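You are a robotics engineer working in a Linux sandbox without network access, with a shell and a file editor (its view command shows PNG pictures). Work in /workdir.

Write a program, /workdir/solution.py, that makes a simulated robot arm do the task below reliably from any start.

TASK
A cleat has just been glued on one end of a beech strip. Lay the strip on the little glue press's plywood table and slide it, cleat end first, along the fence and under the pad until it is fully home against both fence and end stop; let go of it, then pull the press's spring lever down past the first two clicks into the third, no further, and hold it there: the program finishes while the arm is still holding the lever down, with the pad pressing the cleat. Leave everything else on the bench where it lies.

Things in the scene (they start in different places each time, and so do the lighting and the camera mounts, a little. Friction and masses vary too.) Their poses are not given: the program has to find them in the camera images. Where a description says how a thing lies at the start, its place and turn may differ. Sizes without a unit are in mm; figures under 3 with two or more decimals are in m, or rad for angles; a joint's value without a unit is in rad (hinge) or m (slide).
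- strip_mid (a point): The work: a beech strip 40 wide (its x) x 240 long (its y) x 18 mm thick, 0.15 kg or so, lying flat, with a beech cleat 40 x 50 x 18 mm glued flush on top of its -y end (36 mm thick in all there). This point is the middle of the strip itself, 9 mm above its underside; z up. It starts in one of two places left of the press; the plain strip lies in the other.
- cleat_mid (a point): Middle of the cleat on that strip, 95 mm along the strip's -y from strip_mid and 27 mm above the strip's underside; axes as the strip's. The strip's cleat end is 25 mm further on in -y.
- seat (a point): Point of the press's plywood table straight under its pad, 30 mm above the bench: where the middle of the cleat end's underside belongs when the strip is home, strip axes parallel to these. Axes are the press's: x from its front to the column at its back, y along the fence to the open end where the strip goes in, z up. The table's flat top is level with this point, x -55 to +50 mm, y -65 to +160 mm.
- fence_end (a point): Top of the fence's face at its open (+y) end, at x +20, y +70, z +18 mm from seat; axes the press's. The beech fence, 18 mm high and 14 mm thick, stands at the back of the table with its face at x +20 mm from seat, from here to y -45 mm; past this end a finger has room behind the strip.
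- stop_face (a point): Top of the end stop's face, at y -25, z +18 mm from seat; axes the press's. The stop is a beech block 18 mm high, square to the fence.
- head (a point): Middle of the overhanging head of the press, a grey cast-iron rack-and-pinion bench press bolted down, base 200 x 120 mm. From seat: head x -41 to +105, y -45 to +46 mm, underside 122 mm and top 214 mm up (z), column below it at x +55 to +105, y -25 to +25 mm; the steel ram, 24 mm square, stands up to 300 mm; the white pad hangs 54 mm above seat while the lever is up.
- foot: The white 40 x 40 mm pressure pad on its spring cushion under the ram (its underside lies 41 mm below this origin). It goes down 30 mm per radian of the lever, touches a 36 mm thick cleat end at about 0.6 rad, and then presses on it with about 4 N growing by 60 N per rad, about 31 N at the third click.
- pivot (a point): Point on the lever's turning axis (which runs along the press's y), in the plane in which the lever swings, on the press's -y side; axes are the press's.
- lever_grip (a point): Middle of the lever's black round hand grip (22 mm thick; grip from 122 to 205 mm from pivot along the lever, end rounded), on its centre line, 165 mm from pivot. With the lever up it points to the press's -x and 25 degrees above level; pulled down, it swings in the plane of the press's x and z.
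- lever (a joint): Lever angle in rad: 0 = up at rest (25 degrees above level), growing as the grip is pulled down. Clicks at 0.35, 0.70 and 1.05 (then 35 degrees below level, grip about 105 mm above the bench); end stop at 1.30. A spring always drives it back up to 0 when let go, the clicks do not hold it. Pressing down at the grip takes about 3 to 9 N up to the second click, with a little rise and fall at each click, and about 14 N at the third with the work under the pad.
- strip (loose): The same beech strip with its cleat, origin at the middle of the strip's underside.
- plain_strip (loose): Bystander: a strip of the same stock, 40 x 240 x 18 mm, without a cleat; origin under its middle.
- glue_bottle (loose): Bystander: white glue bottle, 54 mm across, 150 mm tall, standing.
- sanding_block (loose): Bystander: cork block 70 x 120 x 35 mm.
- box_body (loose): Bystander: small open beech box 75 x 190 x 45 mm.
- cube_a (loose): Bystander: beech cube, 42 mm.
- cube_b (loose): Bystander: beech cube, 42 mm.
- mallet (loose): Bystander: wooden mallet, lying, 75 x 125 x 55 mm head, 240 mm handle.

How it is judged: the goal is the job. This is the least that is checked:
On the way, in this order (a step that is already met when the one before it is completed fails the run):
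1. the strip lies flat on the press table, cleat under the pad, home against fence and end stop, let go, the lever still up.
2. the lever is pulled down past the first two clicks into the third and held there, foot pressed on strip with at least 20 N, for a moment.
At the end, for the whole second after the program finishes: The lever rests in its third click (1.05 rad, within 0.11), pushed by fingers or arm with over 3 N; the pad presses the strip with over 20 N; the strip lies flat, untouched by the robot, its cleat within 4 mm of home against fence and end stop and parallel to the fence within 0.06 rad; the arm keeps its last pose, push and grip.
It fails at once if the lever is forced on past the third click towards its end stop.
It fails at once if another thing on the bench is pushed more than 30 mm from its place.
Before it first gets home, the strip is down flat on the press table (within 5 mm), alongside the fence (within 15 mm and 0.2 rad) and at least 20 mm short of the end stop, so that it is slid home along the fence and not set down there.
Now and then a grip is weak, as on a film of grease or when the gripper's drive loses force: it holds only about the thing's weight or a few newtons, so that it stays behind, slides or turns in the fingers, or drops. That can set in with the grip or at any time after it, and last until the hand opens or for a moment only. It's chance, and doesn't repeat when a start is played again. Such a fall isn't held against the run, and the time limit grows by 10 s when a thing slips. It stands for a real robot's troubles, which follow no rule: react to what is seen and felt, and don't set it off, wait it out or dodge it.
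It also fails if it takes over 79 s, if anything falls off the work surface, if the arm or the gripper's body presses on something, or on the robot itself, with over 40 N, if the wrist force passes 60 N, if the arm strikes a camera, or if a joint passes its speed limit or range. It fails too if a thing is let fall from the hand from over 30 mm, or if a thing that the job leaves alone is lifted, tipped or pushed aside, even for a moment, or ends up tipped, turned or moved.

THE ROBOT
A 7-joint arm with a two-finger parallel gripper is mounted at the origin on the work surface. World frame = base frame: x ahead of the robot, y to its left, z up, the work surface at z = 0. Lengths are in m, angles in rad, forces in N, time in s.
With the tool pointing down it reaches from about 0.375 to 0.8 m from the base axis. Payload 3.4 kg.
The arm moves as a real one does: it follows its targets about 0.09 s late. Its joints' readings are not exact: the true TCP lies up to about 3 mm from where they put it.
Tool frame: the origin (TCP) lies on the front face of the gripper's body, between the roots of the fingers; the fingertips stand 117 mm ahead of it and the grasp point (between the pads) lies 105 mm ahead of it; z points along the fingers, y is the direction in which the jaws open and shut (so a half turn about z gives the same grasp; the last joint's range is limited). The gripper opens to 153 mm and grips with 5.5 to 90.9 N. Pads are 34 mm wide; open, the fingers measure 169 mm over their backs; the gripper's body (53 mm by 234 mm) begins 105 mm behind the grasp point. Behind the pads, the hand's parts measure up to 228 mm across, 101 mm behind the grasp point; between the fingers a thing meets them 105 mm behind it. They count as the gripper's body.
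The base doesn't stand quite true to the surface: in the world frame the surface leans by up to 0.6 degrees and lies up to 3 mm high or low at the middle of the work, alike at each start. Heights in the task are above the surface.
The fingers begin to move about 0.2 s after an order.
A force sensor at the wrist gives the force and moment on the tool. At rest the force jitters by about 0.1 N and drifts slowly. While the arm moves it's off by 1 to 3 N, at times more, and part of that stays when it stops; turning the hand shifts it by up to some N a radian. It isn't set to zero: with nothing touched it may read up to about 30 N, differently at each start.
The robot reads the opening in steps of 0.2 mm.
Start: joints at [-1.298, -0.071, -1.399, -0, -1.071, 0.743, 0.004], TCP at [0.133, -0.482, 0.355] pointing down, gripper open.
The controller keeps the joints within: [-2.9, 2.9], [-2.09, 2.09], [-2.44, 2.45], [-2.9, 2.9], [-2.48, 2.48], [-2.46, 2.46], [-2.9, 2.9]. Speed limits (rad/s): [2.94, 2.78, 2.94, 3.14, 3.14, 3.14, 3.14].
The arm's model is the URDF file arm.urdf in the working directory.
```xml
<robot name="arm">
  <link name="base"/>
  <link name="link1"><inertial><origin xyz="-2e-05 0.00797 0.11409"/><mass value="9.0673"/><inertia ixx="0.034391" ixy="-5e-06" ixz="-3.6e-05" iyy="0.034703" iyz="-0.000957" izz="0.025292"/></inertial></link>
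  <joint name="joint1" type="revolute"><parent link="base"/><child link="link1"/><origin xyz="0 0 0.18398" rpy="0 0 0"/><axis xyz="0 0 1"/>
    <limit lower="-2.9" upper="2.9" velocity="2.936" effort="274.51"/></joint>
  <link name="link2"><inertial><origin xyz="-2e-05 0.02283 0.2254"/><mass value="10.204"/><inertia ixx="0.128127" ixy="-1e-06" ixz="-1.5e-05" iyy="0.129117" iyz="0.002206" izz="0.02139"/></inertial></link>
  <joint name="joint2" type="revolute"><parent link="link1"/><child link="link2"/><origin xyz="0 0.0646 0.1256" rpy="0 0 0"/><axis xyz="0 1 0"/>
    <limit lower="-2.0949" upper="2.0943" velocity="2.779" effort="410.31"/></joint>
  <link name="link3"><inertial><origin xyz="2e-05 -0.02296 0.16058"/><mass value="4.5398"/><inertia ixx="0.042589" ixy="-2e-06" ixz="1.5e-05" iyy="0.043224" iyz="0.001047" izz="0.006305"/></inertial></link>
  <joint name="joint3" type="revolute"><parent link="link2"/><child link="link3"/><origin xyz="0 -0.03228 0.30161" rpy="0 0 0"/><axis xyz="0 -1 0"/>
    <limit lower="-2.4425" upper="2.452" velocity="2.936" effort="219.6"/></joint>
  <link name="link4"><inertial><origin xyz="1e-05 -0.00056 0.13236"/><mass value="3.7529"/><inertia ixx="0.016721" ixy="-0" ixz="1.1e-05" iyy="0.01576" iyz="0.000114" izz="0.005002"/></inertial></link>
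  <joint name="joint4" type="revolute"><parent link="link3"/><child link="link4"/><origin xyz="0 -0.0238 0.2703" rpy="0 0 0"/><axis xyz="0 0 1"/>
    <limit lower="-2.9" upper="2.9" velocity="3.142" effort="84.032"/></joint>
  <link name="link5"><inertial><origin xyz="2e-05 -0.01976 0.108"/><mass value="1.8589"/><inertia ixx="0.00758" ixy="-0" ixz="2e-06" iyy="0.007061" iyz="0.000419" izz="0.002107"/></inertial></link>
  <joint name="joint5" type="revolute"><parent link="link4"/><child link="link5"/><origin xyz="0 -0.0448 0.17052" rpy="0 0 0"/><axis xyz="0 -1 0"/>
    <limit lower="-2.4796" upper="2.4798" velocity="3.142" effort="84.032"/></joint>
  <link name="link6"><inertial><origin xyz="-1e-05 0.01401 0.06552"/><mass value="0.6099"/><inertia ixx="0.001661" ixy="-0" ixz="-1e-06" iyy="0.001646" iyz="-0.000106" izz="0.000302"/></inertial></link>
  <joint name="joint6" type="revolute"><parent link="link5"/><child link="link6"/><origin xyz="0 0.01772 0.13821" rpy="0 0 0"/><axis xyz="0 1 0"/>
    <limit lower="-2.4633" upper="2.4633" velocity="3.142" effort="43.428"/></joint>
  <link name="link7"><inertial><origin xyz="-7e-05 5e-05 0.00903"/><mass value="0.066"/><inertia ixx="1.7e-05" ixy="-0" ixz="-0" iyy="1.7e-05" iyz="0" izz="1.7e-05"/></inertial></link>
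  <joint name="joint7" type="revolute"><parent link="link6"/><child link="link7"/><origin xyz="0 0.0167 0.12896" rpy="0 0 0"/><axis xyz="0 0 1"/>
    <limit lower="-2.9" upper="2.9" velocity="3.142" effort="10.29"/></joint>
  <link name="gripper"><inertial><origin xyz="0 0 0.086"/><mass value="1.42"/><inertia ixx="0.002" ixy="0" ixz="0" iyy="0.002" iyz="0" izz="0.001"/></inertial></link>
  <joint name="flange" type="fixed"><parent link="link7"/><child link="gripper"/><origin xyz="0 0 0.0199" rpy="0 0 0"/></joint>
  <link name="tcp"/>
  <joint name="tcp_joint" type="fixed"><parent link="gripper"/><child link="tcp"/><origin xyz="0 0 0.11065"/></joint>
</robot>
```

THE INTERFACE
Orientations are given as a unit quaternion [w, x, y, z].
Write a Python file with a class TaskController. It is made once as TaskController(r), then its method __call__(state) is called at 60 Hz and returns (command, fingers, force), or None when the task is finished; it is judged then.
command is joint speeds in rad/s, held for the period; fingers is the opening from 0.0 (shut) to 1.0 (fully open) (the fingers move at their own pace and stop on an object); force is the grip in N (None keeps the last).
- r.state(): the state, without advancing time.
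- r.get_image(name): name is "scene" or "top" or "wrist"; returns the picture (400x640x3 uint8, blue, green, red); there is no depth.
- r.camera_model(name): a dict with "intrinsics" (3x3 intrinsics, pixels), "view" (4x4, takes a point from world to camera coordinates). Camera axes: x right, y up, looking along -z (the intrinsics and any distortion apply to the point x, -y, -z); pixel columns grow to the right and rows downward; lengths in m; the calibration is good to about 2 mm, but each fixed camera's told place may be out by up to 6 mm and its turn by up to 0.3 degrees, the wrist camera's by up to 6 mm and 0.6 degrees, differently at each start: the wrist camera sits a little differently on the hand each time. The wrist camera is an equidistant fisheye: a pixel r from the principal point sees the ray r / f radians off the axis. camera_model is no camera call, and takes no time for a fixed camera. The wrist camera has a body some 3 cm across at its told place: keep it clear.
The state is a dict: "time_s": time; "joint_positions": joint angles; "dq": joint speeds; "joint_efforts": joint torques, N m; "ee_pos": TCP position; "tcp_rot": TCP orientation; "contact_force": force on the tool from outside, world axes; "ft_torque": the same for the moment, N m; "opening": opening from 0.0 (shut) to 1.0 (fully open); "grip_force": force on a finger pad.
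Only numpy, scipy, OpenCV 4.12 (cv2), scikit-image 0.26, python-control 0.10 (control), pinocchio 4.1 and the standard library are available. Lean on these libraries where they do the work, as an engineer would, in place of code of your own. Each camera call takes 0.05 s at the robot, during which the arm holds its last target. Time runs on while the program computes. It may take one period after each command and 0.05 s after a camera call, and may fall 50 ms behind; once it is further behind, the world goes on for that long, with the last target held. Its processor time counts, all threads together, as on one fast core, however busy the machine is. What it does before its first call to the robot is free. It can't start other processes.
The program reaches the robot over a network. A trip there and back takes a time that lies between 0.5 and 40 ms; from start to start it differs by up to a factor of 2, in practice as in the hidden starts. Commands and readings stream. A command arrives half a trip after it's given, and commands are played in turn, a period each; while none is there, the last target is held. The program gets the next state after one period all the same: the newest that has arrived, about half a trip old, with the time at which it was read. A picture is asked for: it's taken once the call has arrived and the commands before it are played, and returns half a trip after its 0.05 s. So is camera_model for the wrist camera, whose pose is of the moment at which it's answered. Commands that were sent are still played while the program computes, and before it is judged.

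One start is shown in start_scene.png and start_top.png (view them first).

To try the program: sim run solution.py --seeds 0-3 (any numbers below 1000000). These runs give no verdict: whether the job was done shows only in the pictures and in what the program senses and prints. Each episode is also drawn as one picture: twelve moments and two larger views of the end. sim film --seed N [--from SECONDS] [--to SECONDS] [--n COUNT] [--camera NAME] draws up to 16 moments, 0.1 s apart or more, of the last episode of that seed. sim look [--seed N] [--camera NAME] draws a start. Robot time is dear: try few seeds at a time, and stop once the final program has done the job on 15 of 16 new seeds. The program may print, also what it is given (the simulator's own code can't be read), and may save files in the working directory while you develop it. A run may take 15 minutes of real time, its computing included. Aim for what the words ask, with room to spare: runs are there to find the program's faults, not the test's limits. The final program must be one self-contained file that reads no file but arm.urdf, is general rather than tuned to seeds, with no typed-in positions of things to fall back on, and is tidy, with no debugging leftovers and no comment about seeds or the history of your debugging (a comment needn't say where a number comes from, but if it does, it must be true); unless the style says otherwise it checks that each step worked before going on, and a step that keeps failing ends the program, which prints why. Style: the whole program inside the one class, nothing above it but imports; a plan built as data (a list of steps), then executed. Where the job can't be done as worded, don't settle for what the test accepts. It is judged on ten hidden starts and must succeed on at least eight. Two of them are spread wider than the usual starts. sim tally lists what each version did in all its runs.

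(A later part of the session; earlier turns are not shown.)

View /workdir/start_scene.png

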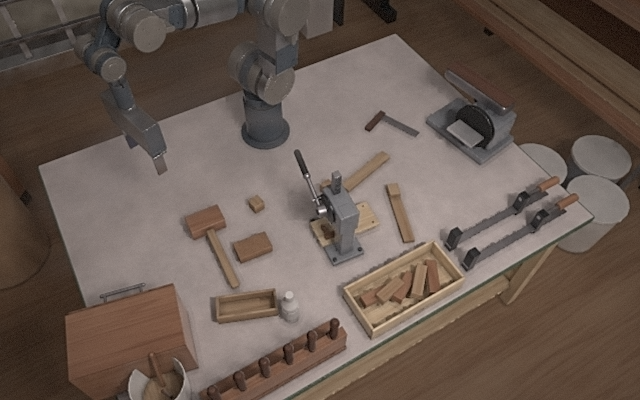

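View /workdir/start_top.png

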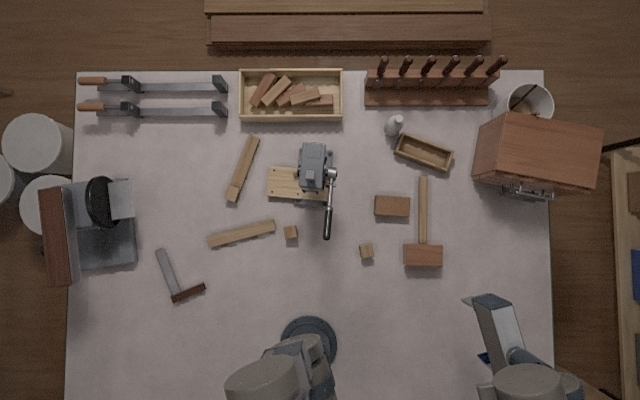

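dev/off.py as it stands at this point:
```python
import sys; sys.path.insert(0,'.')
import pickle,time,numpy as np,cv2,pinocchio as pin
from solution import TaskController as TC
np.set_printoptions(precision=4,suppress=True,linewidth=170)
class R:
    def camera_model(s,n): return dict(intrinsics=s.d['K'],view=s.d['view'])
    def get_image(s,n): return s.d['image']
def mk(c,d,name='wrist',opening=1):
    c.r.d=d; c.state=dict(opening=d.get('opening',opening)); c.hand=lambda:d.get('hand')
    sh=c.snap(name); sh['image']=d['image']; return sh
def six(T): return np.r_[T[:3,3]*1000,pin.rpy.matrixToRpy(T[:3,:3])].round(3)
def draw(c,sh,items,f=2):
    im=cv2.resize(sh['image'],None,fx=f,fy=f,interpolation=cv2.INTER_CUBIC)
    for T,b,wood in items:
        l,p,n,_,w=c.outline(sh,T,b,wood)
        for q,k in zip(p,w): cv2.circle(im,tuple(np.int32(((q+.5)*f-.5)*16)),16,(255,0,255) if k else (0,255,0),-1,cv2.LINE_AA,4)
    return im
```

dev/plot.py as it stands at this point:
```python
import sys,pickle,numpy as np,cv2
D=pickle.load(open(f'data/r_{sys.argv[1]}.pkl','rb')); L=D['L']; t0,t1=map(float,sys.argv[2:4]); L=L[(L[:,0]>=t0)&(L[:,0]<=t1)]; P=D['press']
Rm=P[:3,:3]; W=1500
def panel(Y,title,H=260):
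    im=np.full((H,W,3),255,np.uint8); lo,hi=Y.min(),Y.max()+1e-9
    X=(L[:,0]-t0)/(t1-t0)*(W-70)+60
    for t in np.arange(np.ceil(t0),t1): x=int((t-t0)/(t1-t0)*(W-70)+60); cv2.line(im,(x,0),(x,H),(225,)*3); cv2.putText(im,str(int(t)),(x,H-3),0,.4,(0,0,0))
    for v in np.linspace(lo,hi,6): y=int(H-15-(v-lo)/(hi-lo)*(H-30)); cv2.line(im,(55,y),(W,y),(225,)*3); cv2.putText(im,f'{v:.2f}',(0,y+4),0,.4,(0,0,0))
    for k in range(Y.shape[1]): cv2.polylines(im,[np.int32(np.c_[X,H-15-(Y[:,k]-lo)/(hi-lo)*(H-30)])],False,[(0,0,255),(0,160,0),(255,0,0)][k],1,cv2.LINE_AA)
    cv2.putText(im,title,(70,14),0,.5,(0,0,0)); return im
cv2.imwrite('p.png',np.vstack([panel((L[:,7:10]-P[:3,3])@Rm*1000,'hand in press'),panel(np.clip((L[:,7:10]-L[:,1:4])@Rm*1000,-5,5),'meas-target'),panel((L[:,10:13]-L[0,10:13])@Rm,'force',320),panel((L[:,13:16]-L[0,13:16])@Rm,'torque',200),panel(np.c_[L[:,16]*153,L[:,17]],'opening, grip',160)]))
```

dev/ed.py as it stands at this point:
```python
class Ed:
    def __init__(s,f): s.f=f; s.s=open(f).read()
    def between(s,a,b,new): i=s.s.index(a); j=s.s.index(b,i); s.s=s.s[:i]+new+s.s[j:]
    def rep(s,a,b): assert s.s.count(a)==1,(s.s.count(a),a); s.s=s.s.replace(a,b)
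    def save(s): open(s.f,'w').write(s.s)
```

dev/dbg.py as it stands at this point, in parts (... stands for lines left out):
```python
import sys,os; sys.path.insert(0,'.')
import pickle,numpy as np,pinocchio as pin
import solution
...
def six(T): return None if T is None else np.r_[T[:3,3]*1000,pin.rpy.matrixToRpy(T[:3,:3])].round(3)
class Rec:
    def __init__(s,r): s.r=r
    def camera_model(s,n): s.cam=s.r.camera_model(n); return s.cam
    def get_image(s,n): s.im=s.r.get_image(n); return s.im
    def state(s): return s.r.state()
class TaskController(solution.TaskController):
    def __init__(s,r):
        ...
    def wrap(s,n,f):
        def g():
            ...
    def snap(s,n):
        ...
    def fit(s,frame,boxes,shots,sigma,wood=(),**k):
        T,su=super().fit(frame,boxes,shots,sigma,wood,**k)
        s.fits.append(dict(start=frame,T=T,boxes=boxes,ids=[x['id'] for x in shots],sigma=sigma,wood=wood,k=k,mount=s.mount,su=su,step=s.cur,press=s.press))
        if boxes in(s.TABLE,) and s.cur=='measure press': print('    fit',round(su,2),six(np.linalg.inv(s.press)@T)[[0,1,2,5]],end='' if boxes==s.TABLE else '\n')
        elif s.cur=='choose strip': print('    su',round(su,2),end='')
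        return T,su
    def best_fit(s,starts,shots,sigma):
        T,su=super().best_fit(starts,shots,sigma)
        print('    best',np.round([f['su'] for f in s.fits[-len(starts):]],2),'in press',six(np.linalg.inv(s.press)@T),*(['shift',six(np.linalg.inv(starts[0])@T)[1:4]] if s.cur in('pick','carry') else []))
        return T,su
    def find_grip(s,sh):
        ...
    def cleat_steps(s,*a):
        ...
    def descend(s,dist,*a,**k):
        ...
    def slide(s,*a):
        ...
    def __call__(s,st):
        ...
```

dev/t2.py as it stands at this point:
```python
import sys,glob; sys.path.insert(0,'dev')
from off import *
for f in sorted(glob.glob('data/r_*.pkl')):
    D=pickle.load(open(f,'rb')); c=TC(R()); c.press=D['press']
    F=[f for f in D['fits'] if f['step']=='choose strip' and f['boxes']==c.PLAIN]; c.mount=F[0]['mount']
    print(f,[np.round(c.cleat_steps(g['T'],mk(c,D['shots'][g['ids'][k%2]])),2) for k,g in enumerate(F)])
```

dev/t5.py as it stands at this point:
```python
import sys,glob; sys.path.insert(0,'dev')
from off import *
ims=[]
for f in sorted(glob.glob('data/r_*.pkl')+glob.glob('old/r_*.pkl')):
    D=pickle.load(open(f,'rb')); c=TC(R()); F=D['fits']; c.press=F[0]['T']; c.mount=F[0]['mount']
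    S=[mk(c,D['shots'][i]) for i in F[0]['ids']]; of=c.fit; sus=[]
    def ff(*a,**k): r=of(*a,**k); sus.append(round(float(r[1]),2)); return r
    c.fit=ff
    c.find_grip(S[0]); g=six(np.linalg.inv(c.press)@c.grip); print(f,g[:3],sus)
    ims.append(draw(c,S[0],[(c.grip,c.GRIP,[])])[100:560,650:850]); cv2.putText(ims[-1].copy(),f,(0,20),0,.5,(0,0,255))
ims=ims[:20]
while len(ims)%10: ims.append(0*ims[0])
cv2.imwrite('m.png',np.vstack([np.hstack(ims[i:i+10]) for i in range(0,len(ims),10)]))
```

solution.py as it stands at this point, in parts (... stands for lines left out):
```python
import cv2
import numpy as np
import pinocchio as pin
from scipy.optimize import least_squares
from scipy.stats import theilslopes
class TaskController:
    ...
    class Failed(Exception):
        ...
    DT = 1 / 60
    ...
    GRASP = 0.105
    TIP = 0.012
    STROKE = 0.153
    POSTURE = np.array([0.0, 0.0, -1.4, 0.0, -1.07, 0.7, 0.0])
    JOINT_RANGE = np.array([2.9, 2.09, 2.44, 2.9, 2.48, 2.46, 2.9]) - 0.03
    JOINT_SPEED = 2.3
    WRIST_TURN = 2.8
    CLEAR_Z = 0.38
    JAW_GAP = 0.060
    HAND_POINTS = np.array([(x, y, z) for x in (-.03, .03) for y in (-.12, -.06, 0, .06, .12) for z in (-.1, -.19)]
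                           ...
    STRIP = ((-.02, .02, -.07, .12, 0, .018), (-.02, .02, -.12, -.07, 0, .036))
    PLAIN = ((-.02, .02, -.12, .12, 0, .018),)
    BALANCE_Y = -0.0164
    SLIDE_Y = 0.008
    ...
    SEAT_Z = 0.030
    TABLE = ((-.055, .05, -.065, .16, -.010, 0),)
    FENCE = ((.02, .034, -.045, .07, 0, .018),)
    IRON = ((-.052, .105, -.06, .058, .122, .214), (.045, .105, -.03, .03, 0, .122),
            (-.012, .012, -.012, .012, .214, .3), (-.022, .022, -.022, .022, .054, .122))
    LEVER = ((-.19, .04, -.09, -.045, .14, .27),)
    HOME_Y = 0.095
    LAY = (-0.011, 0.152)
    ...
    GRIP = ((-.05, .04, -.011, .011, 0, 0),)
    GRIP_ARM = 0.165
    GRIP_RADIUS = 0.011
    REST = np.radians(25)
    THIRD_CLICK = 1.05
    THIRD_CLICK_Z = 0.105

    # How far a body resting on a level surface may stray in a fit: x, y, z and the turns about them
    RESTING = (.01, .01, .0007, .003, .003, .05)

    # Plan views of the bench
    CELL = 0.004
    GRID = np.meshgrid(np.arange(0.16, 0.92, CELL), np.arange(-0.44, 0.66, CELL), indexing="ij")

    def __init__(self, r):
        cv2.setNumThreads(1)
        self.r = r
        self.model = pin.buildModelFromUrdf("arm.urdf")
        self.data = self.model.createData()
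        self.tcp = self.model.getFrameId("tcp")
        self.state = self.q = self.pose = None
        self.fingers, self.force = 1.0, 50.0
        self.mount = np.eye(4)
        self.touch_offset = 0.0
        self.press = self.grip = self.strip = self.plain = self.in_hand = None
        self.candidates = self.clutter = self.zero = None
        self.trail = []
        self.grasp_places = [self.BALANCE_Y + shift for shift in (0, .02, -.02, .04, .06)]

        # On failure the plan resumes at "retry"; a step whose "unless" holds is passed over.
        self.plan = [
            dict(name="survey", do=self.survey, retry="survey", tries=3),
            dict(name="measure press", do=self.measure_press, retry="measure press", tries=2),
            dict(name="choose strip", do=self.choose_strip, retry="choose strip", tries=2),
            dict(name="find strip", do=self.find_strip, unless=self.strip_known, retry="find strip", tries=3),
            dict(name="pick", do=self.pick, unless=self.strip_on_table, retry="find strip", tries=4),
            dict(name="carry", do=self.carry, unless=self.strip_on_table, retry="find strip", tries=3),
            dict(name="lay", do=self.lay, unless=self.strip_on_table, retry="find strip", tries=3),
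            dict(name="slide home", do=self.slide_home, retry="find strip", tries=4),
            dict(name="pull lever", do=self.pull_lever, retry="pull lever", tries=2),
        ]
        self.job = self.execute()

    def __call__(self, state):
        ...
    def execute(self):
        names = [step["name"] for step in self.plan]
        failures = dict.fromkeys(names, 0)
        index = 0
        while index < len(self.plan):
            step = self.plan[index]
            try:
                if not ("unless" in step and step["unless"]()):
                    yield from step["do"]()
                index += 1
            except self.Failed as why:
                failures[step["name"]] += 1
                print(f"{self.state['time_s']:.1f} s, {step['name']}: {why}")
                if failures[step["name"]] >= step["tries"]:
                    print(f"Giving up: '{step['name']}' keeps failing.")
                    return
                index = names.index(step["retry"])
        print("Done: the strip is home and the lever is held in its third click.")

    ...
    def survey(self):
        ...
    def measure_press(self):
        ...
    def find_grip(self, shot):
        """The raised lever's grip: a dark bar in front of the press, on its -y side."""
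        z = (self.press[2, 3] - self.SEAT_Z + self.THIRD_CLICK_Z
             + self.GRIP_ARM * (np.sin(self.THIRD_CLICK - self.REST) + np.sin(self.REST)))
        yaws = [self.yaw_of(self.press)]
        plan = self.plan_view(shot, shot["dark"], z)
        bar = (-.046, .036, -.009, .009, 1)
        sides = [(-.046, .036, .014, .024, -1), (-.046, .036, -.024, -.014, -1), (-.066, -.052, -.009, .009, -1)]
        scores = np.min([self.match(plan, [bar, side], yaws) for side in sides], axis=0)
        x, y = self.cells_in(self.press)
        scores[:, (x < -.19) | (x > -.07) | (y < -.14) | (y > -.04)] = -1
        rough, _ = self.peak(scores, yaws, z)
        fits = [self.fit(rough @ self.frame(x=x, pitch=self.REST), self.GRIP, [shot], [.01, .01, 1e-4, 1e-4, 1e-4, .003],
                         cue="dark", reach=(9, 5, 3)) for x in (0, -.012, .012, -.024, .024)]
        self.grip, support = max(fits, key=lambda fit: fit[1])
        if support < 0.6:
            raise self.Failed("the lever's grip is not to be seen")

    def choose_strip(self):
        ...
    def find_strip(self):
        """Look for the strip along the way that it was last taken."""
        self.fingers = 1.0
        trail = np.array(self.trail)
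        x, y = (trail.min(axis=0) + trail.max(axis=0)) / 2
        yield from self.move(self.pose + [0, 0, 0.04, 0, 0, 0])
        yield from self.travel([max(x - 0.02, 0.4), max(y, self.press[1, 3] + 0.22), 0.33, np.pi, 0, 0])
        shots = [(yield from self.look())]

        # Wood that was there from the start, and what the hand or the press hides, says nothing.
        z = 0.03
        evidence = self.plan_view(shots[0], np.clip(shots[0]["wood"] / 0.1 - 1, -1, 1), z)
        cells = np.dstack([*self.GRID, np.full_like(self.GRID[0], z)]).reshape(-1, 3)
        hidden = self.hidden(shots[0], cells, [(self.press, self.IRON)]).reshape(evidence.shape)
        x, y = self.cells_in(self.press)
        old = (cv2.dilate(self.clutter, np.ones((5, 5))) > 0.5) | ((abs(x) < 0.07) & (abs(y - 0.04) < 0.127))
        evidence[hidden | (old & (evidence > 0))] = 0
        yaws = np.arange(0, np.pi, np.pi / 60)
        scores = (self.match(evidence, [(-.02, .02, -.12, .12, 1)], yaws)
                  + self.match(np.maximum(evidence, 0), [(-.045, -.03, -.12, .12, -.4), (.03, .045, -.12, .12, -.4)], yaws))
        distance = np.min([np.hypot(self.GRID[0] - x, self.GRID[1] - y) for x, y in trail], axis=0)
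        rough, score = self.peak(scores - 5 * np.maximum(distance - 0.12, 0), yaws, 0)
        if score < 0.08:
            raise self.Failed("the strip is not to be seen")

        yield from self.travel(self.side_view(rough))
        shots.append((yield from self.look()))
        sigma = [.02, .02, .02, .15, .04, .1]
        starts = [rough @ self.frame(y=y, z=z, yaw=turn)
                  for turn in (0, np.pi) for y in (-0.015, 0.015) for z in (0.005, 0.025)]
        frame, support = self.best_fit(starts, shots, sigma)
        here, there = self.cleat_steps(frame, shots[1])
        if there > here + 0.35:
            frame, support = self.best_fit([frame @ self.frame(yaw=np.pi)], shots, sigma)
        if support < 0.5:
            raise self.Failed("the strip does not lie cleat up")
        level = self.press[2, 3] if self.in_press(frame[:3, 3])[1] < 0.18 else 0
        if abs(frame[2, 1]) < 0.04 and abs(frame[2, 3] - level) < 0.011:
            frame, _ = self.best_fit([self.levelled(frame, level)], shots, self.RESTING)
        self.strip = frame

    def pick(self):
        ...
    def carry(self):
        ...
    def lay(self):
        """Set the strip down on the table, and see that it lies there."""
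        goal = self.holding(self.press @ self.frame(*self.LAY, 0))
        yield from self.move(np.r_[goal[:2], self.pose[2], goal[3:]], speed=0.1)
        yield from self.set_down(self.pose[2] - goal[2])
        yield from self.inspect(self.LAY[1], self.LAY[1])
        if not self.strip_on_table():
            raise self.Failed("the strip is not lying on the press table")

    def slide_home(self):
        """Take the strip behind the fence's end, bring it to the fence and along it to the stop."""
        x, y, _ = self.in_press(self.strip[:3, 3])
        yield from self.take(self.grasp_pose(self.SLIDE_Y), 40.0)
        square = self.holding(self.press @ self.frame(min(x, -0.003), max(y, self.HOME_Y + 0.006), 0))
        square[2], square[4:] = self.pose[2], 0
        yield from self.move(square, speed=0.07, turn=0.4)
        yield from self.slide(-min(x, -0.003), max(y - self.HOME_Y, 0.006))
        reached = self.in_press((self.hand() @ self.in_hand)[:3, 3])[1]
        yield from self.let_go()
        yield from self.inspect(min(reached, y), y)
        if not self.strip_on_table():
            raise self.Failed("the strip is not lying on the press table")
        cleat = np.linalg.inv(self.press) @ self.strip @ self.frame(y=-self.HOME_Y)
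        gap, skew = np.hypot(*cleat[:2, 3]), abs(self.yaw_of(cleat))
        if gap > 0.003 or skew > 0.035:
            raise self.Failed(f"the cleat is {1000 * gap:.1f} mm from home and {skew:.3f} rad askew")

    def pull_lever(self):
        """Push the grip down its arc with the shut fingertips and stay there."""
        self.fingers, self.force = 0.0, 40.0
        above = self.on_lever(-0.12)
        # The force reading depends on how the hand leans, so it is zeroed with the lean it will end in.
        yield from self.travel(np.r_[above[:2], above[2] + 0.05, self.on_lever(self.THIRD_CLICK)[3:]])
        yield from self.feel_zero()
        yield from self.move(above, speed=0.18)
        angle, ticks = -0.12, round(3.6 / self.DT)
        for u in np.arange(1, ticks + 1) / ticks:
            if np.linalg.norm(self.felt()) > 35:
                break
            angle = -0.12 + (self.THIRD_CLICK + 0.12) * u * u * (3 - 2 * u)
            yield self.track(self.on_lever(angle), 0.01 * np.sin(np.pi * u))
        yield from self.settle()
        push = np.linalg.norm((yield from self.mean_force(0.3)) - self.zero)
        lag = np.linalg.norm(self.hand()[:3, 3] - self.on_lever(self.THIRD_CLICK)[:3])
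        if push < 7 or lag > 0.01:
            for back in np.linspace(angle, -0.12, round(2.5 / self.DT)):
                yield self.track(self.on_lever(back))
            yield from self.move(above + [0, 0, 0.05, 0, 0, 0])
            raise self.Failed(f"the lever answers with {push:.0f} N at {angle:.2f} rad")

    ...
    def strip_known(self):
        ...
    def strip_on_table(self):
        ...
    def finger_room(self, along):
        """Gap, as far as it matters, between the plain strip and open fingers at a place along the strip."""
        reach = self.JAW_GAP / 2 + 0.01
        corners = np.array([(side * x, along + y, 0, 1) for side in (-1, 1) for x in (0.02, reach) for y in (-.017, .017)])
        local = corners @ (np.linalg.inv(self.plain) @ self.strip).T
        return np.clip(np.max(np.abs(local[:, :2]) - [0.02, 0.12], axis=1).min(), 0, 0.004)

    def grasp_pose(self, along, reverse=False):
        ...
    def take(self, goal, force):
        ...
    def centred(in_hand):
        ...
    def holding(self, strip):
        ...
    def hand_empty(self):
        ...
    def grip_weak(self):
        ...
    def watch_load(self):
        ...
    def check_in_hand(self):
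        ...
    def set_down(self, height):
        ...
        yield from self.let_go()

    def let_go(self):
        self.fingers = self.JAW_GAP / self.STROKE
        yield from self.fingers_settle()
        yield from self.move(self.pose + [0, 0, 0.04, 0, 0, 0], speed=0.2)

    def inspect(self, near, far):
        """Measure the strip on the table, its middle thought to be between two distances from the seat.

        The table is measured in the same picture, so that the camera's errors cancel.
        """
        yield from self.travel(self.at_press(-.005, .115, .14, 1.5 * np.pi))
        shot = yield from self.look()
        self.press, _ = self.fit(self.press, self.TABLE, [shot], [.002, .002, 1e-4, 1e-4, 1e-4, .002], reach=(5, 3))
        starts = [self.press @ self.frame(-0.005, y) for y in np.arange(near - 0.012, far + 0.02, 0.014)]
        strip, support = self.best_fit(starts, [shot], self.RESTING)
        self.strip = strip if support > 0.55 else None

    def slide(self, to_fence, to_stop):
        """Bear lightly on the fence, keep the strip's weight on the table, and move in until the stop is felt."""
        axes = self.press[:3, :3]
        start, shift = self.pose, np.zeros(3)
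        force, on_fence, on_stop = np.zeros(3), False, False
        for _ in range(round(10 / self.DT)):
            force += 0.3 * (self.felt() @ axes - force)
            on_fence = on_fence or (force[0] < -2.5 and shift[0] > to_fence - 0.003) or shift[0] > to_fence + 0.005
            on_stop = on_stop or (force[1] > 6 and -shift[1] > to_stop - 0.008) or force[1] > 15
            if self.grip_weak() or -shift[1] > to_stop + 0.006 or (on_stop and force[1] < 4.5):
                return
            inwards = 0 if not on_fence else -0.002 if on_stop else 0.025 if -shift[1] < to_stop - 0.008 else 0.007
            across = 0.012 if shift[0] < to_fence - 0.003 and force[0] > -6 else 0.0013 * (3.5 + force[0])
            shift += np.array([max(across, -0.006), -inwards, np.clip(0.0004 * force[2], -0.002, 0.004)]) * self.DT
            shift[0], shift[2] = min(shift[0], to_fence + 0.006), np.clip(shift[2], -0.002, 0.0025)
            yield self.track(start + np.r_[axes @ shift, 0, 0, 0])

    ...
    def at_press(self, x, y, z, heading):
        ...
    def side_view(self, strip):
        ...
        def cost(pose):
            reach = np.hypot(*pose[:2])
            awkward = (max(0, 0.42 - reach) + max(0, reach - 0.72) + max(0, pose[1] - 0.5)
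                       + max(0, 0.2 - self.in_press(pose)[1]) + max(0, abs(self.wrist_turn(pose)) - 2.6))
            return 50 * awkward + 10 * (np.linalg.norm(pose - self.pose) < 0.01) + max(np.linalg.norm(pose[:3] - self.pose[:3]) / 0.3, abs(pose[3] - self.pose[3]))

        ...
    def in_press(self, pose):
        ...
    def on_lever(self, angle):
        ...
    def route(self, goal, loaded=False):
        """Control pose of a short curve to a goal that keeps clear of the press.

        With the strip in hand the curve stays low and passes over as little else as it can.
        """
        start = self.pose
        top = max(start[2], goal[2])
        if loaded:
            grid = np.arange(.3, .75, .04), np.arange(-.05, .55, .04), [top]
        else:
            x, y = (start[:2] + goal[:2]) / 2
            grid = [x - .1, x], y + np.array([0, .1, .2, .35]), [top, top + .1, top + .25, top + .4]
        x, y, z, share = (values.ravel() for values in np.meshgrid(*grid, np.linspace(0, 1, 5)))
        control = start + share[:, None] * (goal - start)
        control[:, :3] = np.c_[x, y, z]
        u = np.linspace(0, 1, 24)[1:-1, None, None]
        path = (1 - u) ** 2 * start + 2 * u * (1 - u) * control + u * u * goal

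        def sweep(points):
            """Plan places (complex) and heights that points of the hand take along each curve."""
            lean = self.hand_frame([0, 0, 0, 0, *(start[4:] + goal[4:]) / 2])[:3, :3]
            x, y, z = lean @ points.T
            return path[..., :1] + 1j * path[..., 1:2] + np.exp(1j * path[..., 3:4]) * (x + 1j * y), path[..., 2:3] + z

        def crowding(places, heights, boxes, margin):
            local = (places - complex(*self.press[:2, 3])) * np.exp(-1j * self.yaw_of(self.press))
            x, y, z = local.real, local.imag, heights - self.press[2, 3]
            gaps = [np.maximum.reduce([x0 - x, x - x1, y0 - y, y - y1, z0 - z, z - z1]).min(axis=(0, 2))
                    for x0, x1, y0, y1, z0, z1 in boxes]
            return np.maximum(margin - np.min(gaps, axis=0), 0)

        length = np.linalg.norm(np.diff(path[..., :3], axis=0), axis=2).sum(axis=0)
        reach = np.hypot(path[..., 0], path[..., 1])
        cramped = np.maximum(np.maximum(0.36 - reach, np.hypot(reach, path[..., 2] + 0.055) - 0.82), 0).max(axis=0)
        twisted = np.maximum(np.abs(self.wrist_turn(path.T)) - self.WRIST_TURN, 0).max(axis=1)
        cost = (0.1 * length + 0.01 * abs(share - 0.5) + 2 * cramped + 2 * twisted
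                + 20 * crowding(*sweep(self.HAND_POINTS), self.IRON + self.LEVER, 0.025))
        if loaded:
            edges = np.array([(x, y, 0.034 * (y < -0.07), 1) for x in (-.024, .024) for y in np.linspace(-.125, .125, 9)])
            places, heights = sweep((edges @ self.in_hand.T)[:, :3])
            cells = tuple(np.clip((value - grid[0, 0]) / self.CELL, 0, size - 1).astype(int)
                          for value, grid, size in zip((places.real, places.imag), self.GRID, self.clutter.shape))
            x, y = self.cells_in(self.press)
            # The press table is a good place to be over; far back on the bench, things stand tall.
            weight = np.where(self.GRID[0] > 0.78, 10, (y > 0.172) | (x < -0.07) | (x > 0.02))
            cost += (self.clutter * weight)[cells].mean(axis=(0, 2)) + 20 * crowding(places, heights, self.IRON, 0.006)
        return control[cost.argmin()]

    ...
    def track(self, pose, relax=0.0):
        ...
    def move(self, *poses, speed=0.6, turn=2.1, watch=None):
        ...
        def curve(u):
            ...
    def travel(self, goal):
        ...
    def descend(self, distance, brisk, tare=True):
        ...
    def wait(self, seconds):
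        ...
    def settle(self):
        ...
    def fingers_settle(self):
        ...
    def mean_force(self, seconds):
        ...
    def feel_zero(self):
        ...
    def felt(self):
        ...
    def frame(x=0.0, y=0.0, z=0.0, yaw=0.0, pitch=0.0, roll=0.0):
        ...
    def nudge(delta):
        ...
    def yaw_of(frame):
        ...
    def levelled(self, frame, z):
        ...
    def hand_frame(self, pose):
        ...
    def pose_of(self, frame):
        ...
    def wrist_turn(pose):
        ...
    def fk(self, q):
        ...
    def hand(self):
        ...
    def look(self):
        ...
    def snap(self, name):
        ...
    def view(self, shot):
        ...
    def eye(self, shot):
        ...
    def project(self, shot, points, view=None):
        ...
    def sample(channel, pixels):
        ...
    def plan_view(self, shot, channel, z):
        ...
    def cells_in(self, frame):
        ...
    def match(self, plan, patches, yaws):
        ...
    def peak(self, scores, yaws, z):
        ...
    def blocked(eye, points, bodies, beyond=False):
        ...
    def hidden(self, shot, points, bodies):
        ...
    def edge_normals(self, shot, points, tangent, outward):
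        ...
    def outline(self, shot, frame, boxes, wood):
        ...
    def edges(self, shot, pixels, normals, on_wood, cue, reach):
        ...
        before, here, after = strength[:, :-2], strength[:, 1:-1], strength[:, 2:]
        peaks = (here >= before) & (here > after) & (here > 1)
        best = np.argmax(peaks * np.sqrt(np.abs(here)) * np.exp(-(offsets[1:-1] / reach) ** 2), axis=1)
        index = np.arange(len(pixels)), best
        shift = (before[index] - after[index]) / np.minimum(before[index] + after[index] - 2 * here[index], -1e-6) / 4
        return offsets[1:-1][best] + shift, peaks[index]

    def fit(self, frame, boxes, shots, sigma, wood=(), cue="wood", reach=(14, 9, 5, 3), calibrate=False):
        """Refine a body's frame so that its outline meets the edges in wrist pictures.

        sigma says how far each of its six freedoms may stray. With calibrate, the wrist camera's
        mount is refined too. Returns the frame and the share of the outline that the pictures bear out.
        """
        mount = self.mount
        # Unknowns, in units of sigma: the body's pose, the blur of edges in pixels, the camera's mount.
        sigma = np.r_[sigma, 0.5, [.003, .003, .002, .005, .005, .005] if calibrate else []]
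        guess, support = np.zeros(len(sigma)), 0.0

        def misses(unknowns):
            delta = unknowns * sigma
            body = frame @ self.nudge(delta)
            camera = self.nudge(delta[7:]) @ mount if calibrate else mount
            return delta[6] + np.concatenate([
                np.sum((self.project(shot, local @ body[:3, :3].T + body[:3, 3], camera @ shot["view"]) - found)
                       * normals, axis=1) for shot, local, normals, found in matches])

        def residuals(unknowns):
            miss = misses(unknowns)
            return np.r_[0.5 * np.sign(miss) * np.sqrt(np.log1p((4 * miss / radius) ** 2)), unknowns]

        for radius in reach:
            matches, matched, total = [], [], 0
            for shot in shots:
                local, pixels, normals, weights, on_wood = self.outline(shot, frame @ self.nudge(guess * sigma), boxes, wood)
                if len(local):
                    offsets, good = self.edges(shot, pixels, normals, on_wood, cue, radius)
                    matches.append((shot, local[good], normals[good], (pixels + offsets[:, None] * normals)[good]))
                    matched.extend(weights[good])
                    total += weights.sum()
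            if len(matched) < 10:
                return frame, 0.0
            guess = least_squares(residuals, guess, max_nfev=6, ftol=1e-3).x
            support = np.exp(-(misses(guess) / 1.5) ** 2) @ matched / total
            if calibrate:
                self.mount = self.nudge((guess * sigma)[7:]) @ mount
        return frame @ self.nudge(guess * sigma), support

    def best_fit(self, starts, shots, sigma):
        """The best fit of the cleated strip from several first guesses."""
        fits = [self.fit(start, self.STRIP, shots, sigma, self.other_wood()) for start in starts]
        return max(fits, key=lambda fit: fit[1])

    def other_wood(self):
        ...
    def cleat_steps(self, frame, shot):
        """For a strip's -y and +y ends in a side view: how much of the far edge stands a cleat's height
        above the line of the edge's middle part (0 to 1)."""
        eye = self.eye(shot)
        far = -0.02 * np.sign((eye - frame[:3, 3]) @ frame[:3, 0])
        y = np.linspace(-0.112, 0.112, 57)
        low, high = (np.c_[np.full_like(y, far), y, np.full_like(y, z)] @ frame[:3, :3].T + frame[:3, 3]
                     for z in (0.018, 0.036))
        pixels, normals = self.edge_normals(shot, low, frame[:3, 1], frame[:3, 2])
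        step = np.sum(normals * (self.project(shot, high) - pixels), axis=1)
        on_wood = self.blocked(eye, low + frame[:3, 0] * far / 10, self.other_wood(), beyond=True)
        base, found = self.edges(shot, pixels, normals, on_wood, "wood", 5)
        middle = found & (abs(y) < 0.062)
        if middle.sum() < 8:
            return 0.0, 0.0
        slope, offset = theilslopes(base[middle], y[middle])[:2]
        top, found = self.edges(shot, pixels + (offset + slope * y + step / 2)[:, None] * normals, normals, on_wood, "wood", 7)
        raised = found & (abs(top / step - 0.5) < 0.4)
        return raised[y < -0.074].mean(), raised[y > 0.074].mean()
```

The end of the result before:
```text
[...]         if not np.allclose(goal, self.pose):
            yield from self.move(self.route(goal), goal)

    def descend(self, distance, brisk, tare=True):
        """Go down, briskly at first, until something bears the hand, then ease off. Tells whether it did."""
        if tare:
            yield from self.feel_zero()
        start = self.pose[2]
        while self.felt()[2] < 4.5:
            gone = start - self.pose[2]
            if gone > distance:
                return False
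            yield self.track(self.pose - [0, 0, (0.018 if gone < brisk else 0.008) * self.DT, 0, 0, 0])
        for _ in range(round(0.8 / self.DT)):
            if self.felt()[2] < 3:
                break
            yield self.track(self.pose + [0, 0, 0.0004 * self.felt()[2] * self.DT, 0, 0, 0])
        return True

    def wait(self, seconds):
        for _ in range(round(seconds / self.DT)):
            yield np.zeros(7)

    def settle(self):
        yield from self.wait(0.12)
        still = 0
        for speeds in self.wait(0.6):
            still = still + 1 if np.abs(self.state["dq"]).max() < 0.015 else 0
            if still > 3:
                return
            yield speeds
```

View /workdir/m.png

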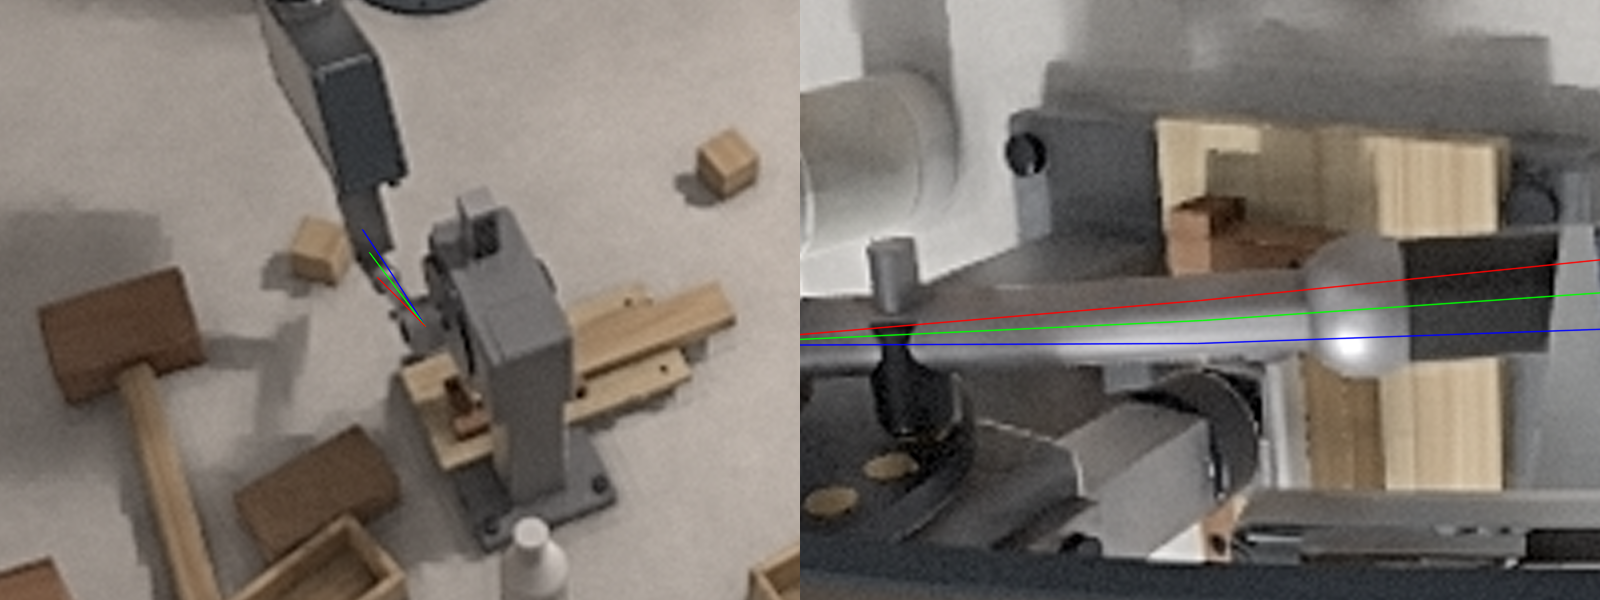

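```bash
cd /workdir; python3 - <<'E'
import sys; sys.path.insert(0,'dev')
from off import *
D=pickle.load(open('data/r_523_-205.pkl','rb')); c=TC(R()); c.press=D['press']; c.mount=D['fits'][-1]['mount']; out=[]
for i in (9,10):
    d=D['shots'][i]; F=max([f for f in D['fits'] if i in f['ids'] and f['boxes']==c.STRIP],key=lambda f:f['su'])
    out+=[cv2.resize(d['image'],None,fx=4,fy=4,interpolation=cv2.INTER_CUBIC)[300:1280,1130:1630],draw(c,mk(c,d),[(F['T'],F['boxes'],F['wood'])],4)[300:1280,1130:1630]]
cv2.imwrite('m.png',np.hstack(out))
E
python3 dev/plot.py 523_-205 29 47
```

View /workdir/m.png

View /workdir/p.png

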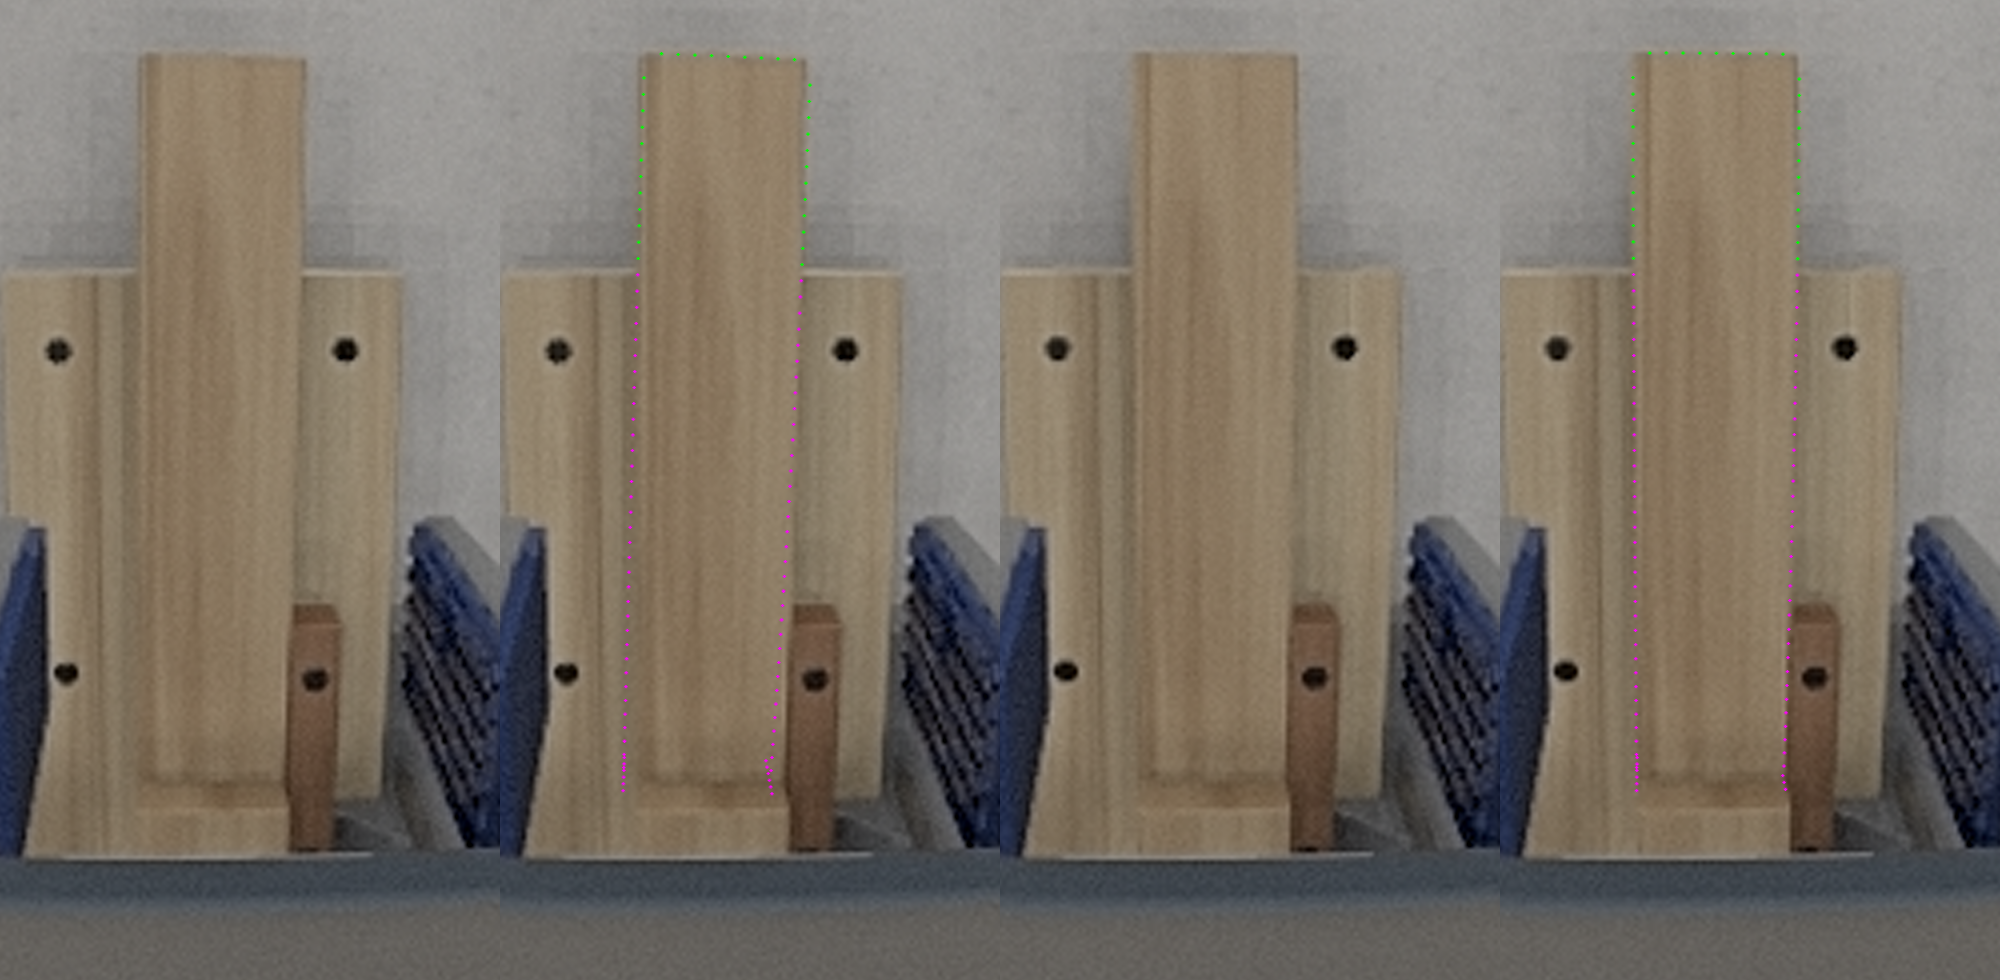

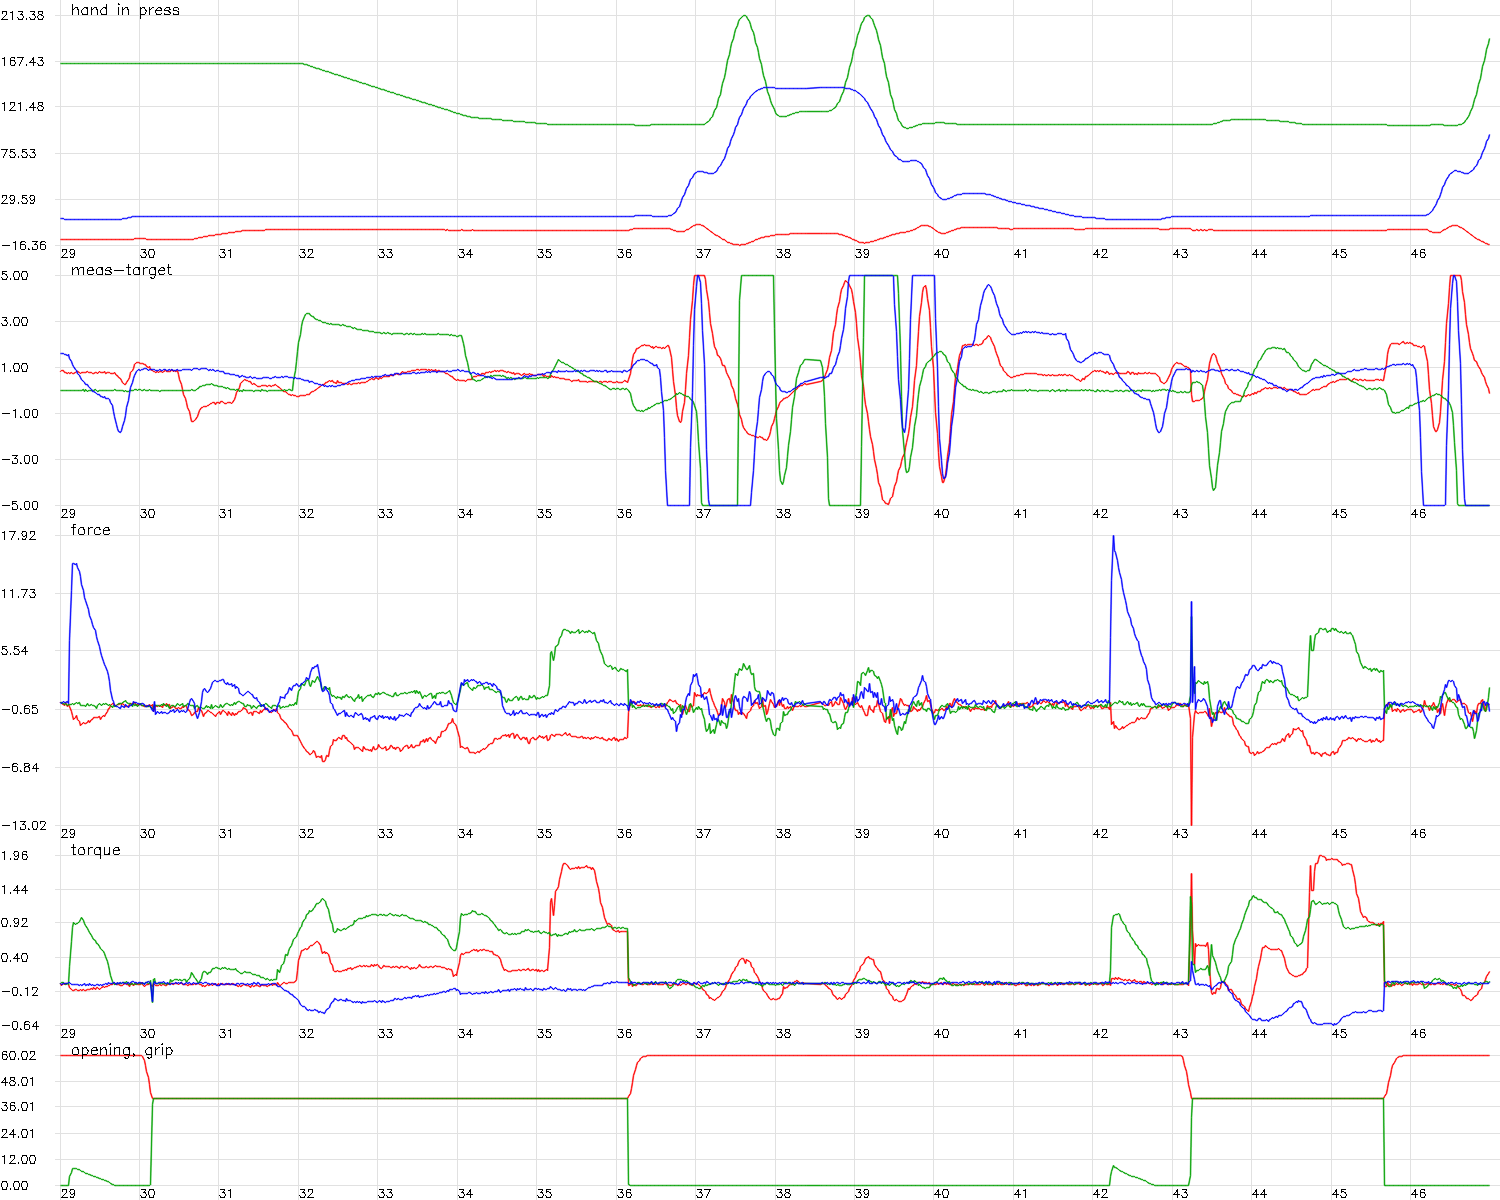

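```bash
cd /workdir; python3 - <<'E'
import sys; sys.path.insert(0,'dev')
from ed import Ed
e=Ed('solution.py')
e.between("    def inspect(","        yield from self.travel(self.at_press(-.005",'''    def inspect(self, x, y, behind=0.0):
        """Measure the strip, whose middle should be at x, y on the table but may have stayed some way behind.

        The table is measured in the same picture, so that the camera's errors cancel.
        """
''')
e.between("        starts = [self.press @ self.frame(-0.005","        self.strip = strip if",'''        starts = [self.press @ self.frame(x - 0.003, y + lag) for lag in np.arange(-0.012, behind + 0.02, 0.014)]
        strip, support = max(self.best_fit(starts, [shot], self.RESTING),
                             self.best_fit([self.press @ self.frame(x, y)], [shot], self.RESTING, reach=(4, 3)),
                             key=lambda fit: fit[1])
''')
e.rep("self.inspect(self.LAY[1], self.LAY[1])","self.inspect(*self.LAY)")
e.rep("        reached = self.in_press((self.hand() @ self.in_hand)[:3, 3])[1]\n","")
e.rep("self.inspect(min(reached, y), y)","self.inspect(0, self.HOME_Y, behind=max(y - self.HOME_Y, 0))")
e.rep("def best_fit(self, starts, shots, sigma):","def best_fit(self, starts, shots, sigma, reach=REACH):")
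e.rep("self.other_wood()) for start","self.other_wood(), reach=reach) for start")
e.rep("reach=(14, 9, 5, 3), calibrate","reach=REACH, calibrate")
e.rep("    RESTING = (.01, .01, .0007, .003, .003, .05)\n","    RESTING = (.01, .01, .0007, .003, .003, .05)\n    # How far an edge is sought in each round of a fit, in pixels\n    REACH = (14, 9, 5, 3)\n")
e.rep('''            raise self.Failed("the lever's grip is not to be seen")
''','''            raise self.Failed("the lever's grip is not to be seen")
        self.grip[2, 3] = z
''')
e.rep('''        if gap > 0.003 or skew > 0.035:
            raise self.Failed(f"the cleat is {1000 * gap:.1f} mm from home and {skew:.3f} rad askew")
''','''        report = f"the cleat is {1000 * gap:.1f} mm from home and {skew:.3f} rad askew"
        if gap > 0.003 or skew > 0.035:
            raise self.Failed(report)
        print(f"Strip seated: {report}.")
''')
e.rep('''        if push < 7 or lag''','''        report = f"the lever answers with {push:.0f} N at {angle:.2f} rad"
        if push < 7 or lag''')
e.rep('''            raise self.Failed(f"the lever answers with {push:.0f} N at {angle:.2f} rad")
''','''            raise self.Failed(report)
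        print(f"Lever held: {report}.")
''')
e.rep('''        print("Done: the strip is home and the lever is held in its third click.")\n''','')
e.rep('''            return 50 * awkward + 10 * (np.linalg.norm(pose - self.pose) < 0.01) + max(np.linalg.norm(pose[:3] - self.pose[:3]) / 0.3, abs(pose[3] - self.pose[3]))
''','''            effort = max(np.linalg.norm(pose[:3] - self.pose[:3]) / 0.3, abs(pose[3] - self.pose[3]))
            nothing_new = effort < 0.05
            return 50 * awkward + 10 * nothing_new + effort
''')
e.rep('''        scores = (self.match(evidence, [(-.02, .02, -.12, .12, 1)], yaws)
                  + self.match(np.maximum(evidence, 0), [(-.045, -.03, -.12, .12, -.4), (.03, .045, -.12, .12, -.4)], yaws))
''','''        body, sides = [(-.02, .02, -.12, .12, 1)], [(-.045, -.03, -.12, .12, -.4), (.03, .045, -.12, .12, -.4)]
        scores = self.match(evidence, body, yaws) + self.match(np.maximum(evidence, 0), sides, yaws)
''')
e.rep('''        fits = [self.fit(rough @ self.frame(x=x, pitch=self.REST), self.GRIP, [shot], [.01, .01, 1e-4, 1e-4, 1e-4, .003],
                         cue="dark", reach=(9, 5, 3)) for x in (0, -.012, .012, -.024, .024)]
''','''        sigma = [.01, .01, 1e-4, 1e-4, 1e-4, .003]
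        starts = [rough @ self.frame(x=x, pitch=self.REST) for x in (0, -.012, .012, -.024, .024)]
        fits = [self.fit(start, self.GRIP, [shot], sigma, cue="dark", reach=(9, 5, 3)) for start in starts]
''')
e.rep('''        corners = np.array([(side * x, along + y, 0, 1) for side in (-1, 1) for x in (0.02, reach) for y in (-.017, .017)])
''','''        corners = np.array([(x, along + y, 0, 1) for x in (-reach, -.02, .02, reach) for y in (-.017, .017)])
''')
e.rep('''            edges = np.array([(x, y, 0.034 * (y < -0.07), 1) for x in (-.024, .024) for y in np.linspace(-.125, .125, 9)])
''','''            edges = np.array([(x, y, 0.034 * (y < -0.07), 1)
                              for x in (-.024, .024) for y in np.linspace(-.125, .125, 9)])
''')
e.rep('''            cost += (self.clutter * weight)[cells].mean(axis=(0, 2)) + 20 * crowding(places, heights, self.IRON, 0.006)
''','''            cost += (self.clutter * weight)[cells].mean(axis=(0, 2))
            cost += 20 * crowding(places, heights, self.IRON, 0.006)
''')
e.rep('''            matches, matched, total = [], [], 0
''','''            current, matches, matched, total = frame @ self.nudge(guess * sigma), [], [], 0
''')
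e.rep("self.outline(shot, frame @ self.nudge(guess * sigma), boxes, wood)","self.outline(shot, current, boxes, wood)")
e.rep('''        top, found = self.edges(shot, pixels + (offset + slope * y + step / 2)[:, None] * normals, normals, on_wood, "wood", 7)
''','''        halfway = pixels + (offset + slope * y + step / 2)[:, None] * normals
        top, found = self.edges(shot, halfway, normals, on_wood, "wood", 7)
''')
e.rep('''            inwards = 0 if not on_fence else -0.002 if on_stop else 0.025 if -shift[1] < to_stop - 0.008 else 0.007
''','''            if on_stop:
                inwards = -0.002
            elif on_fence:
                inwards = 0.025 if -shift[1] < to_stop - 0.008 else 0.007
            else:
                inwards = 0.0
''')
e.rep('''        self.mount = np.eye(4)
        self.touch_offset = 0.0
''','''        self.mount = np.eye(4)  # correction to the wrist camera's told pose
        self.touch_offset = 0.0  # height at which the fingertips feel a surface, less the height it is seen at
''')
e.rep('''        self.trail = []
''','''        self.trail = []  # places that the strip has been taken over since it was last gripped
''')
e.save()
e=Ed('dev/dbg.py'); e.rep("def best_fit(s,starts,shots,sigma):","def best_fit(s,starts,shots,sigma,**k):"); e.rep("super().best_fit(starts,shots,sigma)","super().best_fit(starts,shots,sigma,**k)"); e.save()
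E
awk 'length>120{print FILENAME": "FNR": "length}' solution.py
cat > dev/t7.py <<'E'
import sys,glob; sys.path.insert(0,'dev')
from off import *
for f in sorted(glob.glob('data/r_*.pkl')+glob.glob('old/r_*.pkl')):
    D=pickle.load(open(f,'rb'))
    if 'plain' not in D: continue
    for i,d in enumerate(D['shots']):
      if d['step']!='slide home': continue
      F=[g for g in D['fits'] if i in g['ids']]; c=TC(R()); c.press=F[0]['press']; c.mount=F[0]['mount']; c.plain=D['plain']; sh=mk(c,d)
      c.travel=lambda g:iter(()); 
      def look(): return sh; yield
      c.look=look; list(c.inspect(0,.095,.06)); print(f,i,six(np.linalg.inv(c.press)@c.strip@c.frame(y=-.095))[[0,1,5]])
E
python3 dev/t7.py
```

```text
data/r_523_-205.pkl 9 [ 0.177  1.324 -0.005]
data/r_523_-205.pkl 10 [0.657 0.976 0.005]
data/r_539_-47.pkl 9 [-9.55  56.68   0.005]
data/r_539_-47.pkl 10 [-0.507  0.048 -0.005]
data/r_557_-26.pkl 18 [ 0.772  2.036 -0.008]
data/r_570_39.pkl 9 [ 0.482  1.034 -0.002]
data/r_585_-100.pkl 9 [ 1.29   1.055 -0.002]
data/r_607_-171.pkl 9 [-1.432  1.125 -0.013]
data/r_619_-124.pkl 9 [-0.485  0.885 -0.001]
data/r_620_-25.pkl 9 [ 0.757  1.236 -0.001]
data/r_625_-99.pkl 12 [-0.596  0.778 -0.012]
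old/r_516_-190.pkl 9 [ 0.501  0.239 -0.002]
old/r_525_-59.pkl 9 [ 1.092  0.991 -0.003]
old/r_535_-103.pkl 9 [0.997 0.391 0.001]
old/r_541_-204.pkl 9 [0.522 1.664 0.   ]
old/r_542_-72.pkl 12 [ 0.202  0.417 -0.005]
old/r_558_-28.pkl 9 [-0.04   2.297 -0.006]
old/r_564_27.pkl 11 [-0.391  1.765 -0.009]
old/r_568_34.pkl 14 [ 0.752 22.439 -0.005]
old/r_568_34.pkl 15 [-2.86  21.574  0.01 ]
old/r_568_34.pkl 16 [ 0.575  0.005 -0.003]
old/r_577_-82.pkl 12 [ 1.282 -0.214  0.002]
old/r_590_-110.pkl 12 [0.607 0.082 0.003]
```

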